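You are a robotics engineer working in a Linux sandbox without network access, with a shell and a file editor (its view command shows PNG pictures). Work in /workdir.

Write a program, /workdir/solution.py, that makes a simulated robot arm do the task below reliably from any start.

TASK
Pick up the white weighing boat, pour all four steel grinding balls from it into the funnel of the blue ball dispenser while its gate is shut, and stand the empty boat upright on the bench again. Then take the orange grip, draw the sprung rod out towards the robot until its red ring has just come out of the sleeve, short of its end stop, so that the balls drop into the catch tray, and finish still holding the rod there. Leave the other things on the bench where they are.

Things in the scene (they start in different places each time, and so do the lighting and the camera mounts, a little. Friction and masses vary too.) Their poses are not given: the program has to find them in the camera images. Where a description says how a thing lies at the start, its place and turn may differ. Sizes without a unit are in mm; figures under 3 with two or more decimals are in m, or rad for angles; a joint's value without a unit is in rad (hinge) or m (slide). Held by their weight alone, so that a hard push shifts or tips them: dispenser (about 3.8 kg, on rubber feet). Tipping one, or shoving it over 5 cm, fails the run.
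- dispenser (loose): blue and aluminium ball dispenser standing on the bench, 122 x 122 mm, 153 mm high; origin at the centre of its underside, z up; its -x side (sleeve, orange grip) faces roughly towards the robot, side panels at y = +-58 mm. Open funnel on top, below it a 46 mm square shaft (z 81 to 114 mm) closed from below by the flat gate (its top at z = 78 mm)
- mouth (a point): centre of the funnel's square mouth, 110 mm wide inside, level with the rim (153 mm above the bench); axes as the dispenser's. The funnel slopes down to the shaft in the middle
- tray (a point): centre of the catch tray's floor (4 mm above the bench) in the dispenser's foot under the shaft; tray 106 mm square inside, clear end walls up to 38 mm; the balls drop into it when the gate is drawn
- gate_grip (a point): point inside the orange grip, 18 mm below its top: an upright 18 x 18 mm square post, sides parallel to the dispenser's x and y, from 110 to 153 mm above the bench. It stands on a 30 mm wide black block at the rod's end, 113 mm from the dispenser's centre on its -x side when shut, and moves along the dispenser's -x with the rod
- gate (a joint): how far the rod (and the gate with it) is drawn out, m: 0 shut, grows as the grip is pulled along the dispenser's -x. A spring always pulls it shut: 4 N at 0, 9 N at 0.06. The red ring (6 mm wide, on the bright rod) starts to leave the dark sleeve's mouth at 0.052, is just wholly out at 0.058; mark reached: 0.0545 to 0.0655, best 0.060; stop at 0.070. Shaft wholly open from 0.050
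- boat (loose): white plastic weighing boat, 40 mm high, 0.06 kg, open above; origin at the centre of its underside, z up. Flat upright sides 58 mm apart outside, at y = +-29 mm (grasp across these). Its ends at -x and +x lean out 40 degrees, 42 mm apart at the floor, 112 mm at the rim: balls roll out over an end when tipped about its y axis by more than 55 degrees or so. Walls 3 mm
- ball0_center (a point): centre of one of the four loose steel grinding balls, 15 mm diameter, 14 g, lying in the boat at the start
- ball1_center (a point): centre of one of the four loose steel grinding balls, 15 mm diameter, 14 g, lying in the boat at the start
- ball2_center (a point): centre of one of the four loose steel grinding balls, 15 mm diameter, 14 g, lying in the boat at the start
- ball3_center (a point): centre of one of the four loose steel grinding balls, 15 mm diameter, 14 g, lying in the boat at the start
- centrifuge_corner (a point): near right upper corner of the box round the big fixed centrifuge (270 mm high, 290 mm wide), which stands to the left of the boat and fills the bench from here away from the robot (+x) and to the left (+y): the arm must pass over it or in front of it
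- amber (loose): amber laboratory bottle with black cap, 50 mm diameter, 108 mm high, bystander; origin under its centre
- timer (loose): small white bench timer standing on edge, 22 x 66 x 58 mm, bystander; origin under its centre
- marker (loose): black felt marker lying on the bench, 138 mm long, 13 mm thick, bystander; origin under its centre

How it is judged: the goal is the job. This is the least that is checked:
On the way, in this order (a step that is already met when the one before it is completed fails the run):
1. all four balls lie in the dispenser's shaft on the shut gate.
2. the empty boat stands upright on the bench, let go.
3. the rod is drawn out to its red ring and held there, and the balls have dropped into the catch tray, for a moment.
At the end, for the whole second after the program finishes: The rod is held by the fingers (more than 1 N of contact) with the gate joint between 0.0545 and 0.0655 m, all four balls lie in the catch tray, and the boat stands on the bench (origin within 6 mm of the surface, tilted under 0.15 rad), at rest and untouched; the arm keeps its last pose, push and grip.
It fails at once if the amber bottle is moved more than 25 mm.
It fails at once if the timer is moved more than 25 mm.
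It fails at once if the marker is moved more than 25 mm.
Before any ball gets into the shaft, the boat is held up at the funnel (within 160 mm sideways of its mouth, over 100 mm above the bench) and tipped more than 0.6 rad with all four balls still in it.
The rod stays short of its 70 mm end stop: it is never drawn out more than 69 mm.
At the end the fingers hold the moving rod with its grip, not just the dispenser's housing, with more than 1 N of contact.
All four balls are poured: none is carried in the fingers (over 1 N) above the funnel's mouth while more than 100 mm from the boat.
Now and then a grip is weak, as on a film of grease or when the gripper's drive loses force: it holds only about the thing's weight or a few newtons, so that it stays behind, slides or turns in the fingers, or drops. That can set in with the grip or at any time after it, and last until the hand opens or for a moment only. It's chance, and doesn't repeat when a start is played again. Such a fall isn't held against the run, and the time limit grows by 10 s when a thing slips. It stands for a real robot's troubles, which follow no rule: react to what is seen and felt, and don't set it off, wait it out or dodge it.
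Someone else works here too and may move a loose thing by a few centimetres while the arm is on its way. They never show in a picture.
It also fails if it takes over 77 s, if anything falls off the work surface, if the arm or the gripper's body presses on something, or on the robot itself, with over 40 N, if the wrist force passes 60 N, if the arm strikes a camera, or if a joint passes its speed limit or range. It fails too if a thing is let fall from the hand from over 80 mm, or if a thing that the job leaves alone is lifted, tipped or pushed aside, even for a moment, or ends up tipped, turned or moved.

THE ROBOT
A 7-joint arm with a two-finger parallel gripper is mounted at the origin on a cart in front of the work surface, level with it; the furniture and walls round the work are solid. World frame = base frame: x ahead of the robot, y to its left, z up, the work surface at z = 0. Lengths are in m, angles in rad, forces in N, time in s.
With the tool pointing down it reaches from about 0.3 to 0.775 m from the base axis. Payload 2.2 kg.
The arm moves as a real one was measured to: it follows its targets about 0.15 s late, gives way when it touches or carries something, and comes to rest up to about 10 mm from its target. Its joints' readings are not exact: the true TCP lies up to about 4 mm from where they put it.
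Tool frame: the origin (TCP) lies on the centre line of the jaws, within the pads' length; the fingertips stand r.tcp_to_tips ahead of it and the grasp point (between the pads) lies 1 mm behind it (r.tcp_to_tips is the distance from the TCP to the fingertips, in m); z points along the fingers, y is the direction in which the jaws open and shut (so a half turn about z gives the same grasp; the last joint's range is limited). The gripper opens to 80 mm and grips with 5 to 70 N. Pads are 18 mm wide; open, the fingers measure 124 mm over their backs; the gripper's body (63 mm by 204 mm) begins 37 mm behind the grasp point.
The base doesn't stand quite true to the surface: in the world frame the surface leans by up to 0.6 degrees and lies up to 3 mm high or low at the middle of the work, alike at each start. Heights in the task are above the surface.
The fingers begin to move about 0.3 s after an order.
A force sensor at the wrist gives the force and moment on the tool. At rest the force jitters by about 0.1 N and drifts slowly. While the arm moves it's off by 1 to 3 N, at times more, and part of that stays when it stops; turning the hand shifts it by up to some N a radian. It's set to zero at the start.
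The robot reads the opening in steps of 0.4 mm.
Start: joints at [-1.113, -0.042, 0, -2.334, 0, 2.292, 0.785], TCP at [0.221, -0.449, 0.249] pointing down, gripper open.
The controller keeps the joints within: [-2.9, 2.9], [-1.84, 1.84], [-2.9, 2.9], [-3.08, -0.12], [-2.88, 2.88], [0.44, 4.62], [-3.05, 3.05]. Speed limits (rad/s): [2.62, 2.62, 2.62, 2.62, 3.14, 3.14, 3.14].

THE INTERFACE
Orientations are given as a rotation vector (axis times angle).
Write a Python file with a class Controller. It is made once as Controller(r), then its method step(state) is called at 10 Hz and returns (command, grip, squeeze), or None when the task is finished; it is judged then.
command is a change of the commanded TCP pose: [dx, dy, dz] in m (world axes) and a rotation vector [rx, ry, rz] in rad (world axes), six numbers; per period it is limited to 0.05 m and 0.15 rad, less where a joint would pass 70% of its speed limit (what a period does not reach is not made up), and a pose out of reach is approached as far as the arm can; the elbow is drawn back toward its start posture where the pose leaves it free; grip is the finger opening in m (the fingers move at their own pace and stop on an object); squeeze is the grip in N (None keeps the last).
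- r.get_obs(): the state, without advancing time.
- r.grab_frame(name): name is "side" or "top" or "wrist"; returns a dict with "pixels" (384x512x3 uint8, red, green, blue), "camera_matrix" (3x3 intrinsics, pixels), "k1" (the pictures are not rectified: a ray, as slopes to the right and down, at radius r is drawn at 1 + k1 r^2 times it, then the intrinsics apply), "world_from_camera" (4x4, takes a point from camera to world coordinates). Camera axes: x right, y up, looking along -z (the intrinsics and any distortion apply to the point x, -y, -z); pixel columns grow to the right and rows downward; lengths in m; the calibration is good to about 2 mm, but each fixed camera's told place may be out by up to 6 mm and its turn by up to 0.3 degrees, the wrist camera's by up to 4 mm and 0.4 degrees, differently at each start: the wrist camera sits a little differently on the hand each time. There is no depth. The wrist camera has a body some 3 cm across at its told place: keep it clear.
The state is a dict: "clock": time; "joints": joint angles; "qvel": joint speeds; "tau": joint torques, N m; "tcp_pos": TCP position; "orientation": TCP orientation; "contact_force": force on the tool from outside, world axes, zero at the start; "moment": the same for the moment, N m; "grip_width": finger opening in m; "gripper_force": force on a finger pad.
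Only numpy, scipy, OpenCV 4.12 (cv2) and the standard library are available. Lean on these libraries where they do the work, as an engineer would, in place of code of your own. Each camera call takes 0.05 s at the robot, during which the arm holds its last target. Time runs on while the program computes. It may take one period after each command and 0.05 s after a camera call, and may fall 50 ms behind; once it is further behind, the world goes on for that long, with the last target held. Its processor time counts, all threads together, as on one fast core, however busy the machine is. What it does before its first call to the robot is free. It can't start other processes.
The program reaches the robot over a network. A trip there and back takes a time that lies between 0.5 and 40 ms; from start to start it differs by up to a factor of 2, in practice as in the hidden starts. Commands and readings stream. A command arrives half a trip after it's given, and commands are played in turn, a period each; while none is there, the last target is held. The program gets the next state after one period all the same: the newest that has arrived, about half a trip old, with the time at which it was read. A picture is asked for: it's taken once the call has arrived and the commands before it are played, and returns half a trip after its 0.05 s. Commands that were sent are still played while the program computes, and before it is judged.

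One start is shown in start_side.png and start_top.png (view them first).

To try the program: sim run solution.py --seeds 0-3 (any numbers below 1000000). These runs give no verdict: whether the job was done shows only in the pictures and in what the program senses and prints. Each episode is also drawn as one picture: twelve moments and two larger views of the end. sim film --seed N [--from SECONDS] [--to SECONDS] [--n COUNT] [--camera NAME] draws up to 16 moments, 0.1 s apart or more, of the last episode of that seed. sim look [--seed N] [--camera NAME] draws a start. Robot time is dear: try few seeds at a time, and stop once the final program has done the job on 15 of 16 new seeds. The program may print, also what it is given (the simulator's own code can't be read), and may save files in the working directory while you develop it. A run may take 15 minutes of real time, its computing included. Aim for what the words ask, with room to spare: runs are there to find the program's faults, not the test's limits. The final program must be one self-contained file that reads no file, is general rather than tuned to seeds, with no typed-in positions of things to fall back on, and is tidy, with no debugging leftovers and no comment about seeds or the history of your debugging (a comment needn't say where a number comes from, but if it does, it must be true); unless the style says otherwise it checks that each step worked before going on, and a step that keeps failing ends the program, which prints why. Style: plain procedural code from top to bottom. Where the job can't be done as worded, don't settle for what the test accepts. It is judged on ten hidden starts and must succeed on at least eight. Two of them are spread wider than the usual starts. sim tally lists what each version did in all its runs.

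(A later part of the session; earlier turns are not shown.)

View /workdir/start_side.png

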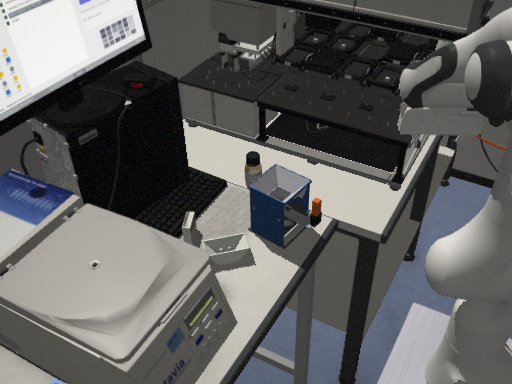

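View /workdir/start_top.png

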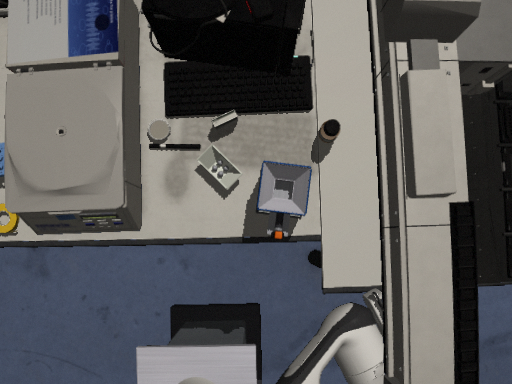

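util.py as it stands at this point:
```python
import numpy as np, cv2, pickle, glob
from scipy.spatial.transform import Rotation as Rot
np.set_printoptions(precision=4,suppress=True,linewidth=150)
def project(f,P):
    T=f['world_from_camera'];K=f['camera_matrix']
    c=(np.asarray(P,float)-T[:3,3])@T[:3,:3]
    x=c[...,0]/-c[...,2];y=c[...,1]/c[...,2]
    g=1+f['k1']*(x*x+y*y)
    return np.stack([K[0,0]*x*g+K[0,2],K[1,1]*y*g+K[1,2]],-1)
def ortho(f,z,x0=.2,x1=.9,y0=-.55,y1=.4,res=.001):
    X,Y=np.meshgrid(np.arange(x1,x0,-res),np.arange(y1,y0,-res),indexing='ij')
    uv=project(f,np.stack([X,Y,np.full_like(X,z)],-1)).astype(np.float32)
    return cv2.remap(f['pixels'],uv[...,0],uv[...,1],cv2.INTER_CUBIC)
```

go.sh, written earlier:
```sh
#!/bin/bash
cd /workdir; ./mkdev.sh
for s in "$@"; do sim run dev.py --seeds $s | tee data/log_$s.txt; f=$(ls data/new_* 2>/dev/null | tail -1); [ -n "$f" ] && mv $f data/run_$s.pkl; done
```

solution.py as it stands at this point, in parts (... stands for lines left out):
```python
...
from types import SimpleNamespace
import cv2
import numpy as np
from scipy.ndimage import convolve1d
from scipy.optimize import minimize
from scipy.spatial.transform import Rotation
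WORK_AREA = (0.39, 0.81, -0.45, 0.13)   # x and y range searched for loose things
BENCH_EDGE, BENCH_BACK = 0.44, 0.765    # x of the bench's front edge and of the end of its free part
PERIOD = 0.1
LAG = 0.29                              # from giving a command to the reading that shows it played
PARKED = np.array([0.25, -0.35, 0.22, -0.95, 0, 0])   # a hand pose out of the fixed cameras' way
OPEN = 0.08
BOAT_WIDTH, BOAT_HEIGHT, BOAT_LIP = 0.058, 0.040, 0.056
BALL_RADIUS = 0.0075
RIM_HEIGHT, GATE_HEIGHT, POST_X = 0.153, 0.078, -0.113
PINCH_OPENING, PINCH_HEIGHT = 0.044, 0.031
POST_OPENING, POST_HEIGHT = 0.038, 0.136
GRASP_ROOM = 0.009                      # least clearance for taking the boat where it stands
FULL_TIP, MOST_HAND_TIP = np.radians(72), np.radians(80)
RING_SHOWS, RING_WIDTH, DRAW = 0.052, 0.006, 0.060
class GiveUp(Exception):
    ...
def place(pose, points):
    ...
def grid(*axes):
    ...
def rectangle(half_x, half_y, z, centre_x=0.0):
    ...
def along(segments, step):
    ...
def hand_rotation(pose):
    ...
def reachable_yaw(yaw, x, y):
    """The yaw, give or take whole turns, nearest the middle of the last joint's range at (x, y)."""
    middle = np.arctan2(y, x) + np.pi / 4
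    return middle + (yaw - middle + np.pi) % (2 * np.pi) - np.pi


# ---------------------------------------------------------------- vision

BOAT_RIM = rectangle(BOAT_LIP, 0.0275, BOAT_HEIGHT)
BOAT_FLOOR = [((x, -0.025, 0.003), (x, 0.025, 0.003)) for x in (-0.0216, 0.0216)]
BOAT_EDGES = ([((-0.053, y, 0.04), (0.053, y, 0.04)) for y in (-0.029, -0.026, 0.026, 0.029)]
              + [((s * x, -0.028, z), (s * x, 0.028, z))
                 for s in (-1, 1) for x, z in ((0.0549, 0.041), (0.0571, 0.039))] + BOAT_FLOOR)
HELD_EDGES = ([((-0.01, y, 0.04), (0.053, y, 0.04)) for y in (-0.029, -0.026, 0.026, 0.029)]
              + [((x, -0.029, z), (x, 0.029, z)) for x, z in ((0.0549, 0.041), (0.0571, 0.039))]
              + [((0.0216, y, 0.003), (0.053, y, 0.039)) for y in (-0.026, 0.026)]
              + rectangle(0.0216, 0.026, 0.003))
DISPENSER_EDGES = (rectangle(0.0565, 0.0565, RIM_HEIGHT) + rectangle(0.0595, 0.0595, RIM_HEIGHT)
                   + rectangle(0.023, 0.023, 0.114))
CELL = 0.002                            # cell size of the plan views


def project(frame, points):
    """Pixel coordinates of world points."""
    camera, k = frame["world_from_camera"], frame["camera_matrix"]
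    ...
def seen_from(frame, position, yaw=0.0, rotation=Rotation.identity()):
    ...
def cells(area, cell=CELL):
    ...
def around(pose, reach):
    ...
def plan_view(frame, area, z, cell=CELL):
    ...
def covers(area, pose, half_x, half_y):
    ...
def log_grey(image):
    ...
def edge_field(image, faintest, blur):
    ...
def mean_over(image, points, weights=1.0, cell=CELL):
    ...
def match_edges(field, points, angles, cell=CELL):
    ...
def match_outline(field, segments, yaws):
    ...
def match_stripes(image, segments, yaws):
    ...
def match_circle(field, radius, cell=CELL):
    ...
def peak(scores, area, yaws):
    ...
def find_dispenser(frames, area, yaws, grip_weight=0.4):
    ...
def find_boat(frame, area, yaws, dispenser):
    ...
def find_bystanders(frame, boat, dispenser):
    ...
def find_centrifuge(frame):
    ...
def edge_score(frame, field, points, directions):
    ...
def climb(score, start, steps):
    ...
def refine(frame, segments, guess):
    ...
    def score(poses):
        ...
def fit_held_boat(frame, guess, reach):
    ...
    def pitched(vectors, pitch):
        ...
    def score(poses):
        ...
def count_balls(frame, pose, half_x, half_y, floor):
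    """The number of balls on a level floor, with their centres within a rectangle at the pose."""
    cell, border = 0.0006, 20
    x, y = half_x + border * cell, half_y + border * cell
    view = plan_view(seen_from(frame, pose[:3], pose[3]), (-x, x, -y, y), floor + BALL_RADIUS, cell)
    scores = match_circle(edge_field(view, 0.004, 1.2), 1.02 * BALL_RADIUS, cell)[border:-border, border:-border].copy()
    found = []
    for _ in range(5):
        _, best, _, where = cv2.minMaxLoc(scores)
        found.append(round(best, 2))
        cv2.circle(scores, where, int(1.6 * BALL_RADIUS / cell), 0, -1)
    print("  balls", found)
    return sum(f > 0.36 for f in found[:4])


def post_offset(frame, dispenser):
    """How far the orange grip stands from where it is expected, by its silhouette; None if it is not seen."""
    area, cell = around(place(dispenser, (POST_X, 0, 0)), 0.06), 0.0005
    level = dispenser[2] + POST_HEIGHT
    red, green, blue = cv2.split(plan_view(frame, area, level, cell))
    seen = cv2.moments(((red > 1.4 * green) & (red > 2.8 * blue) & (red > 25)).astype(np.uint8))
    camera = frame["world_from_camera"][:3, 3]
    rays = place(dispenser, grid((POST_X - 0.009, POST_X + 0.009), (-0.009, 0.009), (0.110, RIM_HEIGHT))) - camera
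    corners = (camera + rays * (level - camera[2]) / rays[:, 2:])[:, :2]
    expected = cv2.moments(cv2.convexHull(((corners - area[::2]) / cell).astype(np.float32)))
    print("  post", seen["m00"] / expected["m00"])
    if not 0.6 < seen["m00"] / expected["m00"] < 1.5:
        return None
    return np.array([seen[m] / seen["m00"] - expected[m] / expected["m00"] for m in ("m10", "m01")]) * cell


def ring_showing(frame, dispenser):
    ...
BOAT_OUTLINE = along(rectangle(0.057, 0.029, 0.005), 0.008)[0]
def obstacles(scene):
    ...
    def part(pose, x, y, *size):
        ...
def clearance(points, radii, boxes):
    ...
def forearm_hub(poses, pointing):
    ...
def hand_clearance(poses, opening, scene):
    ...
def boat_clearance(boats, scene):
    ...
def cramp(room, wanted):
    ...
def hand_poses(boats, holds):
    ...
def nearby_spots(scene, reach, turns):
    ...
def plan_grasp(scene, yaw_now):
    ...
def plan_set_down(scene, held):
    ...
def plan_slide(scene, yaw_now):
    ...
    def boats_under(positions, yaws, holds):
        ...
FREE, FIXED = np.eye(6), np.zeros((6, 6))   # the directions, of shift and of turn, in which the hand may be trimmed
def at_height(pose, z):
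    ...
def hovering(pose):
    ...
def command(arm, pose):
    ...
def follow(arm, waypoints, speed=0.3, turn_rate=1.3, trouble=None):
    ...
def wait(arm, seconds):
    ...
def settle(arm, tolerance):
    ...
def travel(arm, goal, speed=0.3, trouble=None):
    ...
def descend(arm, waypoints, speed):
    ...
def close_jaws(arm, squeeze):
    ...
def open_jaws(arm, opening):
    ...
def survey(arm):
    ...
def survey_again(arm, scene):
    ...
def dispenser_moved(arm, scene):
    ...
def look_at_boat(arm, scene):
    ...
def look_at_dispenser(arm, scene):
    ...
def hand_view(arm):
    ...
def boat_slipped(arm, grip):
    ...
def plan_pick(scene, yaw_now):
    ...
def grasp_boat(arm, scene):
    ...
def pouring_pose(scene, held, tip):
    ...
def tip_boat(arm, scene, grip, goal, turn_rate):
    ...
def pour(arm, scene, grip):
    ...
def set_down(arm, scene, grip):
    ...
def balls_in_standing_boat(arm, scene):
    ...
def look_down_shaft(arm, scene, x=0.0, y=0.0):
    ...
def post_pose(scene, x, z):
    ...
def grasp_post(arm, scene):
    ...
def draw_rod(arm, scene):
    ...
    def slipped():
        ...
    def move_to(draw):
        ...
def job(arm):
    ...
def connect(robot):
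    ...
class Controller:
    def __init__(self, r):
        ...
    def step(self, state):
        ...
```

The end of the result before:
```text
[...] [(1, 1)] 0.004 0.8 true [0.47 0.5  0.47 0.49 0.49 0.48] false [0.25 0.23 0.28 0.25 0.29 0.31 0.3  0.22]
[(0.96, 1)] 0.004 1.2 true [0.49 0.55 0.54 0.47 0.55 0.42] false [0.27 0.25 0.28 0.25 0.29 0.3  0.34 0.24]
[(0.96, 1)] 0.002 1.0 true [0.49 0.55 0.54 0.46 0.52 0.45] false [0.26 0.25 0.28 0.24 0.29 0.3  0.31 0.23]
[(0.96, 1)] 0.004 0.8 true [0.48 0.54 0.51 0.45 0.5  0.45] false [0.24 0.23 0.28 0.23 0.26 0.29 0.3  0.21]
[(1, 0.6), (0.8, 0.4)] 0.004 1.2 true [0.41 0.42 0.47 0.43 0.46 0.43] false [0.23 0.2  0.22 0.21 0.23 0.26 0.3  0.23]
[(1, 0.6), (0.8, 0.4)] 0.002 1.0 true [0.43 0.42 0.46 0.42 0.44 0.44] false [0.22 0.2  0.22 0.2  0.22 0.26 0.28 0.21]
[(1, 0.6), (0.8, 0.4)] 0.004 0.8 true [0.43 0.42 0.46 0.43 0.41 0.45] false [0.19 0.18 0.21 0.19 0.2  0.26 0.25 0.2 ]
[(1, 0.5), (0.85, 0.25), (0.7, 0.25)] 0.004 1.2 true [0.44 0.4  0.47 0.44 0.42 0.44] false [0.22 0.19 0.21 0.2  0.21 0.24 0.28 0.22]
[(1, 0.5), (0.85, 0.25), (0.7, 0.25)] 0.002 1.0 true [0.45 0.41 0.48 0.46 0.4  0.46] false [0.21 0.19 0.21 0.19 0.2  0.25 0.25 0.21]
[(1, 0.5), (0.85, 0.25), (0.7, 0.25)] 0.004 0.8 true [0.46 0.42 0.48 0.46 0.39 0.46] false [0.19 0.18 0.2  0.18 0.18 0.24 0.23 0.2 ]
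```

```bash
cd /workdir; cat > t11.py <<'E'
from util import *
import solution as S
from scipy.optimize import minimize
# edge profiles of the rim and shaft, from the fitted poses
for s,d0 in((66,[.5564,-.2039,-.0038,-.051]),(10,[.6011,-.3632,-.004,-.3123])):
    log,fr=pickle.load(open(f'data/run_{s}.pkl','rb'));f=[x[2] for x in fr if x[0]=='look_at_dispenser'][0];d=np.array(d0)
    g=S.seen_from(f,d[:3],d[3]);L=[]
    im=S.plan_view(g,(-.07,.07,-.07,.07),.153,.00015)[...,::-1].astype(np.uint8).copy()
    for h in(.055,.0565,.0595,.061):
        a,b=int((.07-h)/.00015),int((.07+h)/.00015)
        for k in range(200,800,150):
            for p,q in(((a,k),(a,k+30)),((b,k),(b,k+30)),((k,a),(k+30,a)),((k,b),(k+30,b))):cv2.line(im,p,q,(0,0,255))
    im2=S.plan_view(g,(-.03,.03,-.03,.03),.114,.00015)[...,::-1].astype(np.uint8).copy();a=int(.007/.00015);b=int(.053/.00015)
    for k in(100,250):
        for p,q in(((a,k),(a,k+30)),((b,k),(b,k+30)),((k,a),(k+30,a)),((k,b),(k+30,b))):cv2.line(im2,p,q,(0,0,255))
    im[267:267+im2.shape[0],267:267+im2.shape[1]]=im2
    cv2.imwrite(f'x{s}.png',im)
cv2.imwrite('m.png',np.hstack([cv2.imread('x66.png'),cv2.imread('x10.png')]))
E
python t11.py
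```

View /workdir/m.png

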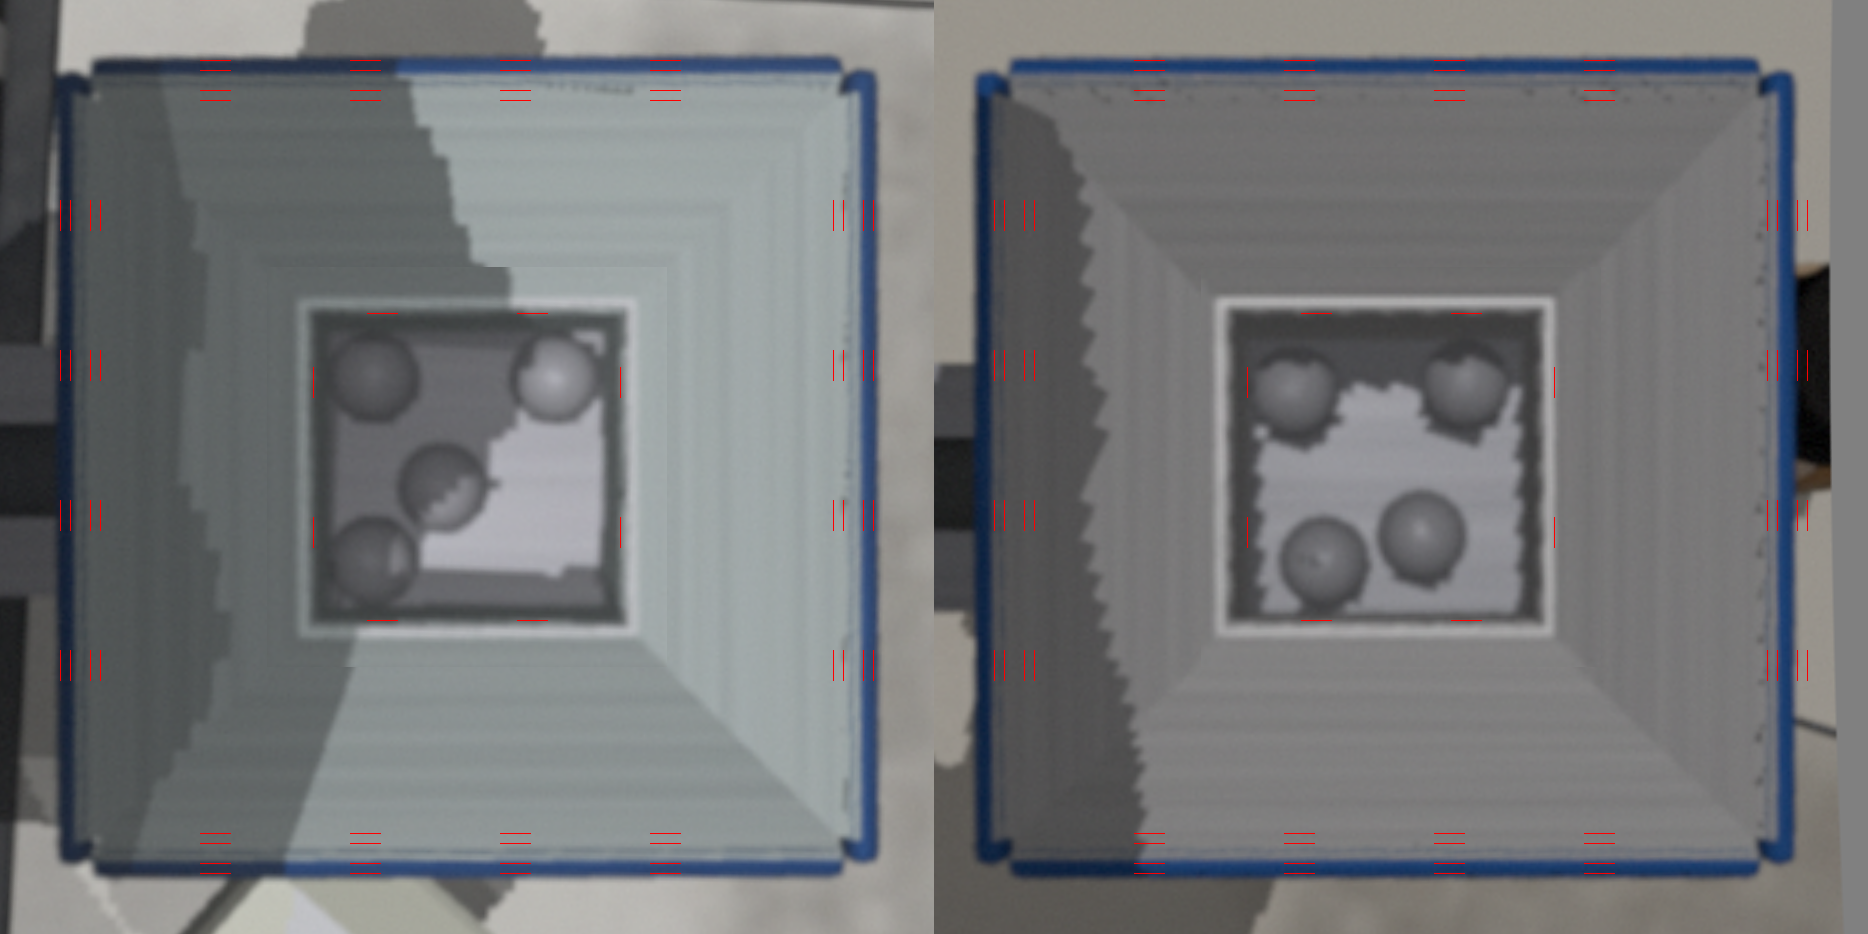

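```bash
cd /workdir; python - <<'E'
s=open('solution.py').read()
s=s.replace("""rectangle(0.0565, 0.0565, RIM_HEIGHT) + rectangle(0.0595, 0.0595, RIM_HEIGHT)
                   + rectangle(0.023, 0.023, 0.114))""","""rectangle(0.0573, 0.0573, RIM_HEIGHT) + rectangle(0.0594, 0.0594, RIM_HEIGHT)
                   + rectangle(0.023, 0.023, 0.114) + rectangle(0.0248, 0.0248, 0.114))""")
s=s.replace("""    scores = match_circle(edge_field(view, 0.004, 1.2), 1.02 * BALL_RADIUS, cell)[border:-border, border:-border].copy()
""","""    field = edge_field(view, 0.004, 0.8)
    scores = sum(match_circle(field, share * BALL_RADIUS, cell) for share in (1.0, 0.95, 0.78)) / 3
    scores = scores[border:-border, border:-border].copy()
""").replace("f > 0.36 for f","f > 0.32 for f").replace("(red > 2.8 * blue) & (red > 25)","(red > 2.2 * blue) & (red > 25)")
open('solution.py','w').write(s)
E
sed -i 's/for radii in(.*/for radii in([(1,1\/3),(.95,1\/3),(.78,1\/3)],):/' t10.py; python t10.py; ./go.sh 20 36 16 2 | grep -v '^      hand .* 25.0$'
```

```text
  dispenser 40.6 [ 0.5564 -0.2039 -0.0046 -0.0543] [ 0.0014  0.0031 -0.0046 -0.0023] 0.6
  dispenser 41.4 [ 0.5565 -0.2046 -0.0047 -0.0528] [ 0.0001 -0.0007 -0.0001  0.0015] 0.59
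  dispenser 42.3 [ 0.5565 -0.2033 -0.0047 -0.0523] [ 0.      0.0013 -0.      0.0004] 0.59
  post 0.9849450471500807
[-0.0048 -0.0064]
  dispenser 38.0 [ 0.5989 -0.3621  0.0017 -0.3113] [-0.0041 -0.0021  0.0017  0.0027] 0.72
  post 0.8786521656632986
[-0.0013 -0.0035]
  post 0.8802949579655382
[-0.0014 -0.0036]
[(1, 0.3333333333333333), (0.95, 0.3333333333333333), (0.78, 0.3333333333333333)] 0.004 1.2 true [0.41 0.43 0.48 0.45 0.45 0.42] false [0.23 0.2  0.22 0.21 0.23 0.25 0.3  0.23]
[(1, 0.3333333333333333), (0.95, 0.3333333333333333), (0.78, 0.3333333333333333)] 0.002 1.0 true [0.44 0.44 0.46 0.44 0.43 0.44] false [0.22 0.2  0.22 0.2  0.22 0.25 0.27 0.22]
[(1, 0.3333333333333333), (0.95, 0.3333333333333333), (0.78, 0.3333333333333333)] 0.004 0.8 true [0.45 0.44 0.46 0.45 0.41 0.45] false [0.19 0.18 0.21 0.19 0.2  0.24 0.25 0.2 ]
seed 20: ran (56.58 s, 2.78 s of it while the program computed)
  peaks (forces smoothed over 0.04 s; joint_speed as a share of its limit): {'wrist_N': 9.31, 'joint_speed': 0.55}; upsets: ['dispenser was moved 26 mm at 6.1 s']
  printed:
      survey [ 0.492  -0.078   0.     -0.6981] [ 0.618  -0.208   0.     -0.3665] [0.01  0.002 0.    0.   ] [ 0.724  -0.13    0.      0.7854] [ 0.664   0.032   0.     -1.2217]
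      boat 5.2 [ 0.4951 -0.0758  0.0041 -0.6696] [0.0031 0.0022 0.0041 0.0285] 0.58
      watch 5.2 [0. 0. 0. 0.] 1.68
      boat 6.7 [ 0.495  -0.0754  0.0043 -0.668 ] [-0.0001  0.0004  0.0002  0.0016] 0.67
      watch 6.7 [-0.022  0.016  0.     0.   ] 1.15
      slide [-0.022   0.0275  0.031   3.1416  0.    ] [ 0.      0.02    0.     -0.2618] 0.019256545
      boat 8.4 [ 0.4953 -0.0757  0.004  -0.6675] [ 0.0003 -0.0003 -0.0002  0.0004] 0.56
      watch 8.4 [ 0.    0.    0.   -0.05] 1.67
      slide [-0.022   0.0275  0.031   3.1416  0.    ] [ 0.      0.02    0.     -0.2618] 0.018819515
      boat 9.9 [ 0.4952 -0.0753  0.0047 -0.6688] [-0.0001  0.0004  0.0007 -0.0012] 0.59
      watch 9.9 [0. 0. 0. 0.] 1.15
      closed 13.5 0.003024 [ 1.2722 -2.9695  0.1641] 24.998119957745075
      boat 16.8 [ 0.4944 -0.0562  0.0044 -0.9158] [-0.0009 -0.0005  0.0004  0.0135] 0.58
      watch 16.8 [0. 0. 0. 0.] 1.58
      boat 18.3 [ 0.4944 -0.056   0.0045 -0.9147] [-0.      0.0002  0.0001  0.0011] 0.65
      watch 18.3 [0. 0. 0. 0.] 1.12
      closed 21.8 0.057834 [ 0.7863 -3.4535  0.5235] 24.997017583809793
      held [ 0.0014 -0.0006 -0.0226  0.0097] [ 0.     0.    -0.023  0.   ] 0.5232442617416382
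      watch 26.1 [0. 0. 0. 0.] 1.57
      boat 40.8 [ 0.4944 -0.0556  0.0044  2.2314] [ 0.0008 -0.0008 -0.0004  0.0046] 0.68
      balls [0.23, 0.2, 0.19, 0.17, 0.14]
      dispenser 44.2 [ 0.5983 -0.1873  0.0042 -0.3865] [-0.0008  0.0025  0.0042 -0.02  ] 0.68
      balls [0.51, 0.47, 0.46, 0.45, 0.19]
      post 0.8557318061484922
      offset [0.0012 0.0008]
      closed 49.8 0.017766 [-3.5748 -2.3862  4.796 ] 34.99170184135437
      draw 53.1 0.055 0.0002 0.054344996098319914 [ 7.4452 -6.443   1.9411] 0.017766 35.0641143321991
      draw 53.8 0.058 0.0032 0.057209907399558196 [ 7.5975 -6.2056  1.9233] 0.017766 35.055468678474426
      draw 54.6 0.06300990739955821 0.006 0.06236578752076789 [ 8.0486 -6.597   1.1921] 0.017766 35.05079984664917
    Done: the rod is held at its mark.
seed 20 drawn, picture: /workdir/pics/film_10_20.png
1 run
seed 36: ran (52.13 s, 2.26 s of it while the program computed)
  peaks (forces smoothed over 0.04 s; joint_speed as a share of its limit): {'wrist_N': 15.87, 'joint_speed': 0.54}
  printed:
      survey [ 0.638  -0.056   0.     -0.3491] [ 0.602  -0.176   0.     -0.1571] [0.006 0.    0.    0.   ] [ 0.71   -0.246   0.      0.3491] [ 0.54    0.022   0.     -1.4835]
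      slide [0.     0.0275 0.031  2.3562 0.    ] [ 0.      0.02    0.     -1.0472] 0.006996620446443558
      boat 4.8 [ 0.6476 -0.0528  0.0016 -0.3618] [ 0.0096  0.0032  0.0016 -0.0127] 0.57
      watch 4.8 [0. 0. 0. 0.] 1.86
      slide [0.     0.0275 0.031  2.3562 0.    ] [ 0.      0.02    0.     -1.0472] 0.0077867768704891205
      boat 6.3 [ 0.6482 -0.0533  0.0013 -0.3572] [ 0.0006 -0.0005 -0.0003  0.0046] 0.63
      watch 6.3 [0. 0. 0. 0.] 1.77
      closed 9.1 0.003024 [-0.8453  1.3374  0.6265] 25.000079311430454
      boat 13.8 [ 0.6503 -0.037   0.0021 -1.3916] [ 0.0027 -0.0042  0.0005  0.0174] 0.63
      watch 13.8 [0. 0. 0. 0.] 1.85
      boat 15.3 [ 0.6506 -0.0376  0.0011 -1.3908] [ 0.0002 -0.0007 -0.001   0.0009] 0.69
      watch 15.3 [0. 0. 0. 0.] 1.73
      closed 18.9 0.057834 [-0.3119  1.5066  0.1113] 25.000034049153328
      held [ 0.0003 -0.0018 -0.0224 -0.0085] [ 0.     0.    -0.023  0.   ] 0.5608330368995667
      watch 22.8 [0. 0. 0. 0.] 1.44
      boat 37.0 [ 0.6555 -0.0367  0.001   1.761 ] [ 0.005   0.0007 -0.0007  0.0101] 0.72
      balls [0.19, 0.19, 0.14, 0.13, 0.13]
      dispenser 39.6 [ 0.6089 -0.1765  0.0015 -0.1741] [-0.0027 -0.0037  0.0015 -0.017 ] 0.7
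      balls [0.52, 0.51, 0.46, 0.45, 0.23]
      post 0.8318426241214475
      offset [0.0015 0.0033]
      closed 45.0 0.017766 [-2.993   2.3658  3.1484] 34.97300326824188
      draw 48.5 0.055 0.0 0.054540848708456026 [8.3849 1.178  2.0868] 0.017766 35.03905892372131
      draw 49.2 0.058 0.0016 0.0572190927667001 [8.7442 0.403  2.2706] 0.017766 35.03108739852905
      draw 50.2 0.0646190927667001 0.006200000000000001 0.06390490773964475 [8.8619 0.5017 1.8608] 0.017766 35.021565556526184
    Done: the rod is held at its mark.
seed 36 drawn, picture: /workdir/pics/film_11_36.png
1 run
seed 16: ran (72.44 s, 3.57 s of it while the program computed)
  peaks (forces smoothed over 0.04 s; joint_speed as a share of its limit): {'wrist_N': 8.85, 'joint_speed': 0.56}; upsets: ['dispenser was moved 20 mm at 5.8 s']
  printed:
      survey [0.62   0.032  0.     0.1745] [ 0.662  -0.23    0.     -0.2094] [ 0.008 -0.002  0.     0.   ] [ 0.686  -0.064   0.      0.1745] [ 0.542  -0.062   0.     -1.4835]
      slide [-0.022  -0.0275  0.031  -0.2618  0.24  ] [-0.02  -0.06   0.     1.309] -0.0016781091690063477
      boat 4.2 [0.6215 0.0428 0.0024 0.2137] [0.0015 0.0108 0.0024 0.0391] 0.49
      watch 4.2 [0. 0. 0. 0.] 2.06
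      slide [-0.022  -0.0275  0.031   0.      0.24  ] [-0.02  -0.04   0.    -1.309] 0.0060696527
      boat 5.9 [0.6218 0.0415 0.004  0.2143] [ 0.0004 -0.0013  0.0016  0.0006] 0.59
      watch 5.9 [ 0.018 -0.004  0.     0.   ] 1.63
      slide [ 0.     -0.0275  0.031  -0.5236  0.24  ] [-0.02  -0.04   0.    -1.309] 0.0066674147
      boat 7.8 [0.6216 0.0429 0.0035 0.2144] [-0.0002  0.0014 -0.0005  0.0001] 0.51
      watch 7.8 [0.002 0.    0.    0.   ] 2.03
      slide [-0.022  -0.0275  0.031   0.      0.24  ] [-0.02  -0.04   0.    -1.309] 0.0060928613
      boat 9.7 [0.6219 0.0417 0.0036 0.2148] [ 0.0002 -0.0012  0.0001  0.0004] 0.62
      watch 9.7 [-0.  0.  0.  0.] 1.51
      closed 13.3 0.003024 [0.8533 0.6229 0.2947] 25.001857616007328
      slide [ 0.022  -0.0275  0.031   0.      0.    ] [ 0.     -0.02    0.     -0.2618] 0.013525884598493576
      boat 18.6 [ 0.6001  0.0039  0.0045 -1.0648] [-0.0015  0.0011  0.0009  0.0298] 0.61
      watch 18.6 [-0.  0.  0.  0.] 1.39
      slide [ 0.022  -0.0275  0.031   0.      0.    ] [ 0.     -0.02    0.     -0.2618] 0.01197245
      boat 20.1 [ 0.6005  0.0036  0.0051 -1.0659] [ 0.0004 -0.0003  0.0007 -0.0011] 0.62
      watch 20.1 [0.002 0.    0.    0.   ] 1.27
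      closed 23.8 0.003024 [ 0.1691 -0.0122  0.8736] 24.998446963727474
      boat 27.3 [ 0.5997 -0.0135  0.0051 -1.2924] [-0.0004  0.0026  0.0007  0.0342] 0.57
      watch 27.3 [0.002 0.    0.    0.   ] 1.72
      boat 28.8 [ 0.6001 -0.0138  0.0049 -1.2911] [ 0.0004 -0.0003 -0.0002  0.0013] 0.66
      watch 28.8 [-0.  0.  0.  0.] 1.52
      closed 32.3 0.057834 [-0.1925 -0.0899  0.3721] 24.9997391179204
      held [-0.0005  0.0002 -0.0313 -0.0209] [-0.     0.    -0.031  0.   ] 0.5533285140991211
      watch 35.5 [-0.  0.  0.  0.] 1.75
      boat 48.8 [ 0.6001 -0.0112  0.0043 -1.2931] [ 0.0002  0.0021 -0.0002 -0.002 ] 0.67
      balls [0.21, 0.19, 0.18, 0.17, 0.16]
      dispenser 50.9 [ 0.6821 -0.2299  0.005  -0.2076] [ 0.0007 -0.0067  0.005   0.0018] 0.62
      balls [0.51, 0.5, 0.49, 0.42, 0.17]
      post 0.14812348124788452
      offset None
      dispenser 55.8 [ 0.6821 -0.2302  0.005  -0.2067] [-0.     -0.0003  0.      0.0008] 0.67
      balls [0.51, 0.51, 0.5, 0.42, 0.19]
    The rod was not brought to its mark; letting go of it.
      post 0.2427481699843297
      offset None
      dispenser 60.8 [ 0.6821 -0.2302  0.0051 -0.2067] [-0.      0.      0.0001  0.    ] 0.66
      balls [0.5, 0.49, 0.49, 0.41, 0.17]
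    The rod was not brought to its mark; letting go of it.
      post 0.23068662905773923
      offset None
      dispenser 65.9 [ 0.6821 -0.2301  0.0051 -0.2056] [ 0.      0.     -0.0001  0.0011] 0.66
      balls [0.5, 0.49, 0.49, 0.41, 0.17]
    The rod was not brought to its mark; letting go of it.
      post 0.22493240066505987
      offset None
      dispenser 70.9 [ 0.6821 -0.2302  0.0051 -0.2062] [ 0.     -0.     -0.     -0.0007] 0.65
      balls [0.5, 0.49, 0.49, 0.42, 0.18]
    The rod was not brought to its mark; letting go of it.
    Stopped: the rod could not be drawn to its mark
seed 16 drawn, picture: /workdir/pics/film_12_16.png
1 run
seed 2: ran (41.76 s, 1.82 s of it while the program computed)
  peaks (forces smoothed over 0.04 s; joint_speed as a share of its limit): {'wrist_N': 9.57, 'joint_speed': 0.55}; upsets: ['dispenser was moved 19 mm at 13.7 s']
  printed:
      survey [ 0.564  -0.012   0.      1.0472] [ 0.5    -0.348   0.     -0.3665] [0.002 0.012 0.    0.   ] [ 0.706  -0.074   0.      0.0873] [0.67   0.016  0.     1.4835]
      boat 4.1 [ 0.5567 -0.0171  0.0038  1.0694] [-0.0073 -0.0051  0.0038  0.0222] 0.57
      watch 4.1 [0. 0. 0. 0.] 1.96
      boat 5.6 [ 0.5567 -0.0172  0.0019  1.0724] [ 0.     -0.0002 -0.0018  0.003 ] 0.68
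      watch 5.6 [0. 0. 0. 0.] 1.78
      closed 9.2 0.057834 [-0.9255  0.6915  1.6385] 24.976359978318214
      held [ 0.0088 -0.0005 -0.022   0.0022] [ 0.008  0.    -0.023  0.   ] 0.5836514830589294
      watch 13.0 [0. 0. 0. 0.] 1.38
      boat 26.8 [ 0.5601 -0.0177  0.0027  1.0732] [ 0.003  -0.0012 -0.0002  0.0007] 0.64
      balls [0.21, 0.19, 0.11, 0.11, 0.1]
      dispenser 29.2 [ 0.5096 -0.3602  0.0029 -0.3513] [ 0.0169 -0.0071  0.0029  0.0152] 0.54
      balls [0.49, 0.49, 0.48, 0.48, 0.28]
      post 0.8782429718531011
      offset [ 0.0032 -0.0029]
      closed 34.9 0.017766 [-4.5517  3.4694  5.1838] 34.9809068441391
      draw 38.3 0.055 0.0 0.054572126034154136 [ 7.7533 -0.6673  2.5515] 0.017766 35.040122866630554
      draw 38.9 0.058 0.003 0.05721791097557983 [ 8.1613 -0.6879  2.4853] 0.017766 35.032031536102295
      draw 39.8 0.06321791097557983 0.006200000000000001 0.0626213880816275 [ 8.7037 -0.6047  2.0565] 0.017766 35.027366280555725
    Done: the rod is held at its mark.
seed 2 drawn, picture: /workdir/pics/film_13_2.png
1 run
```

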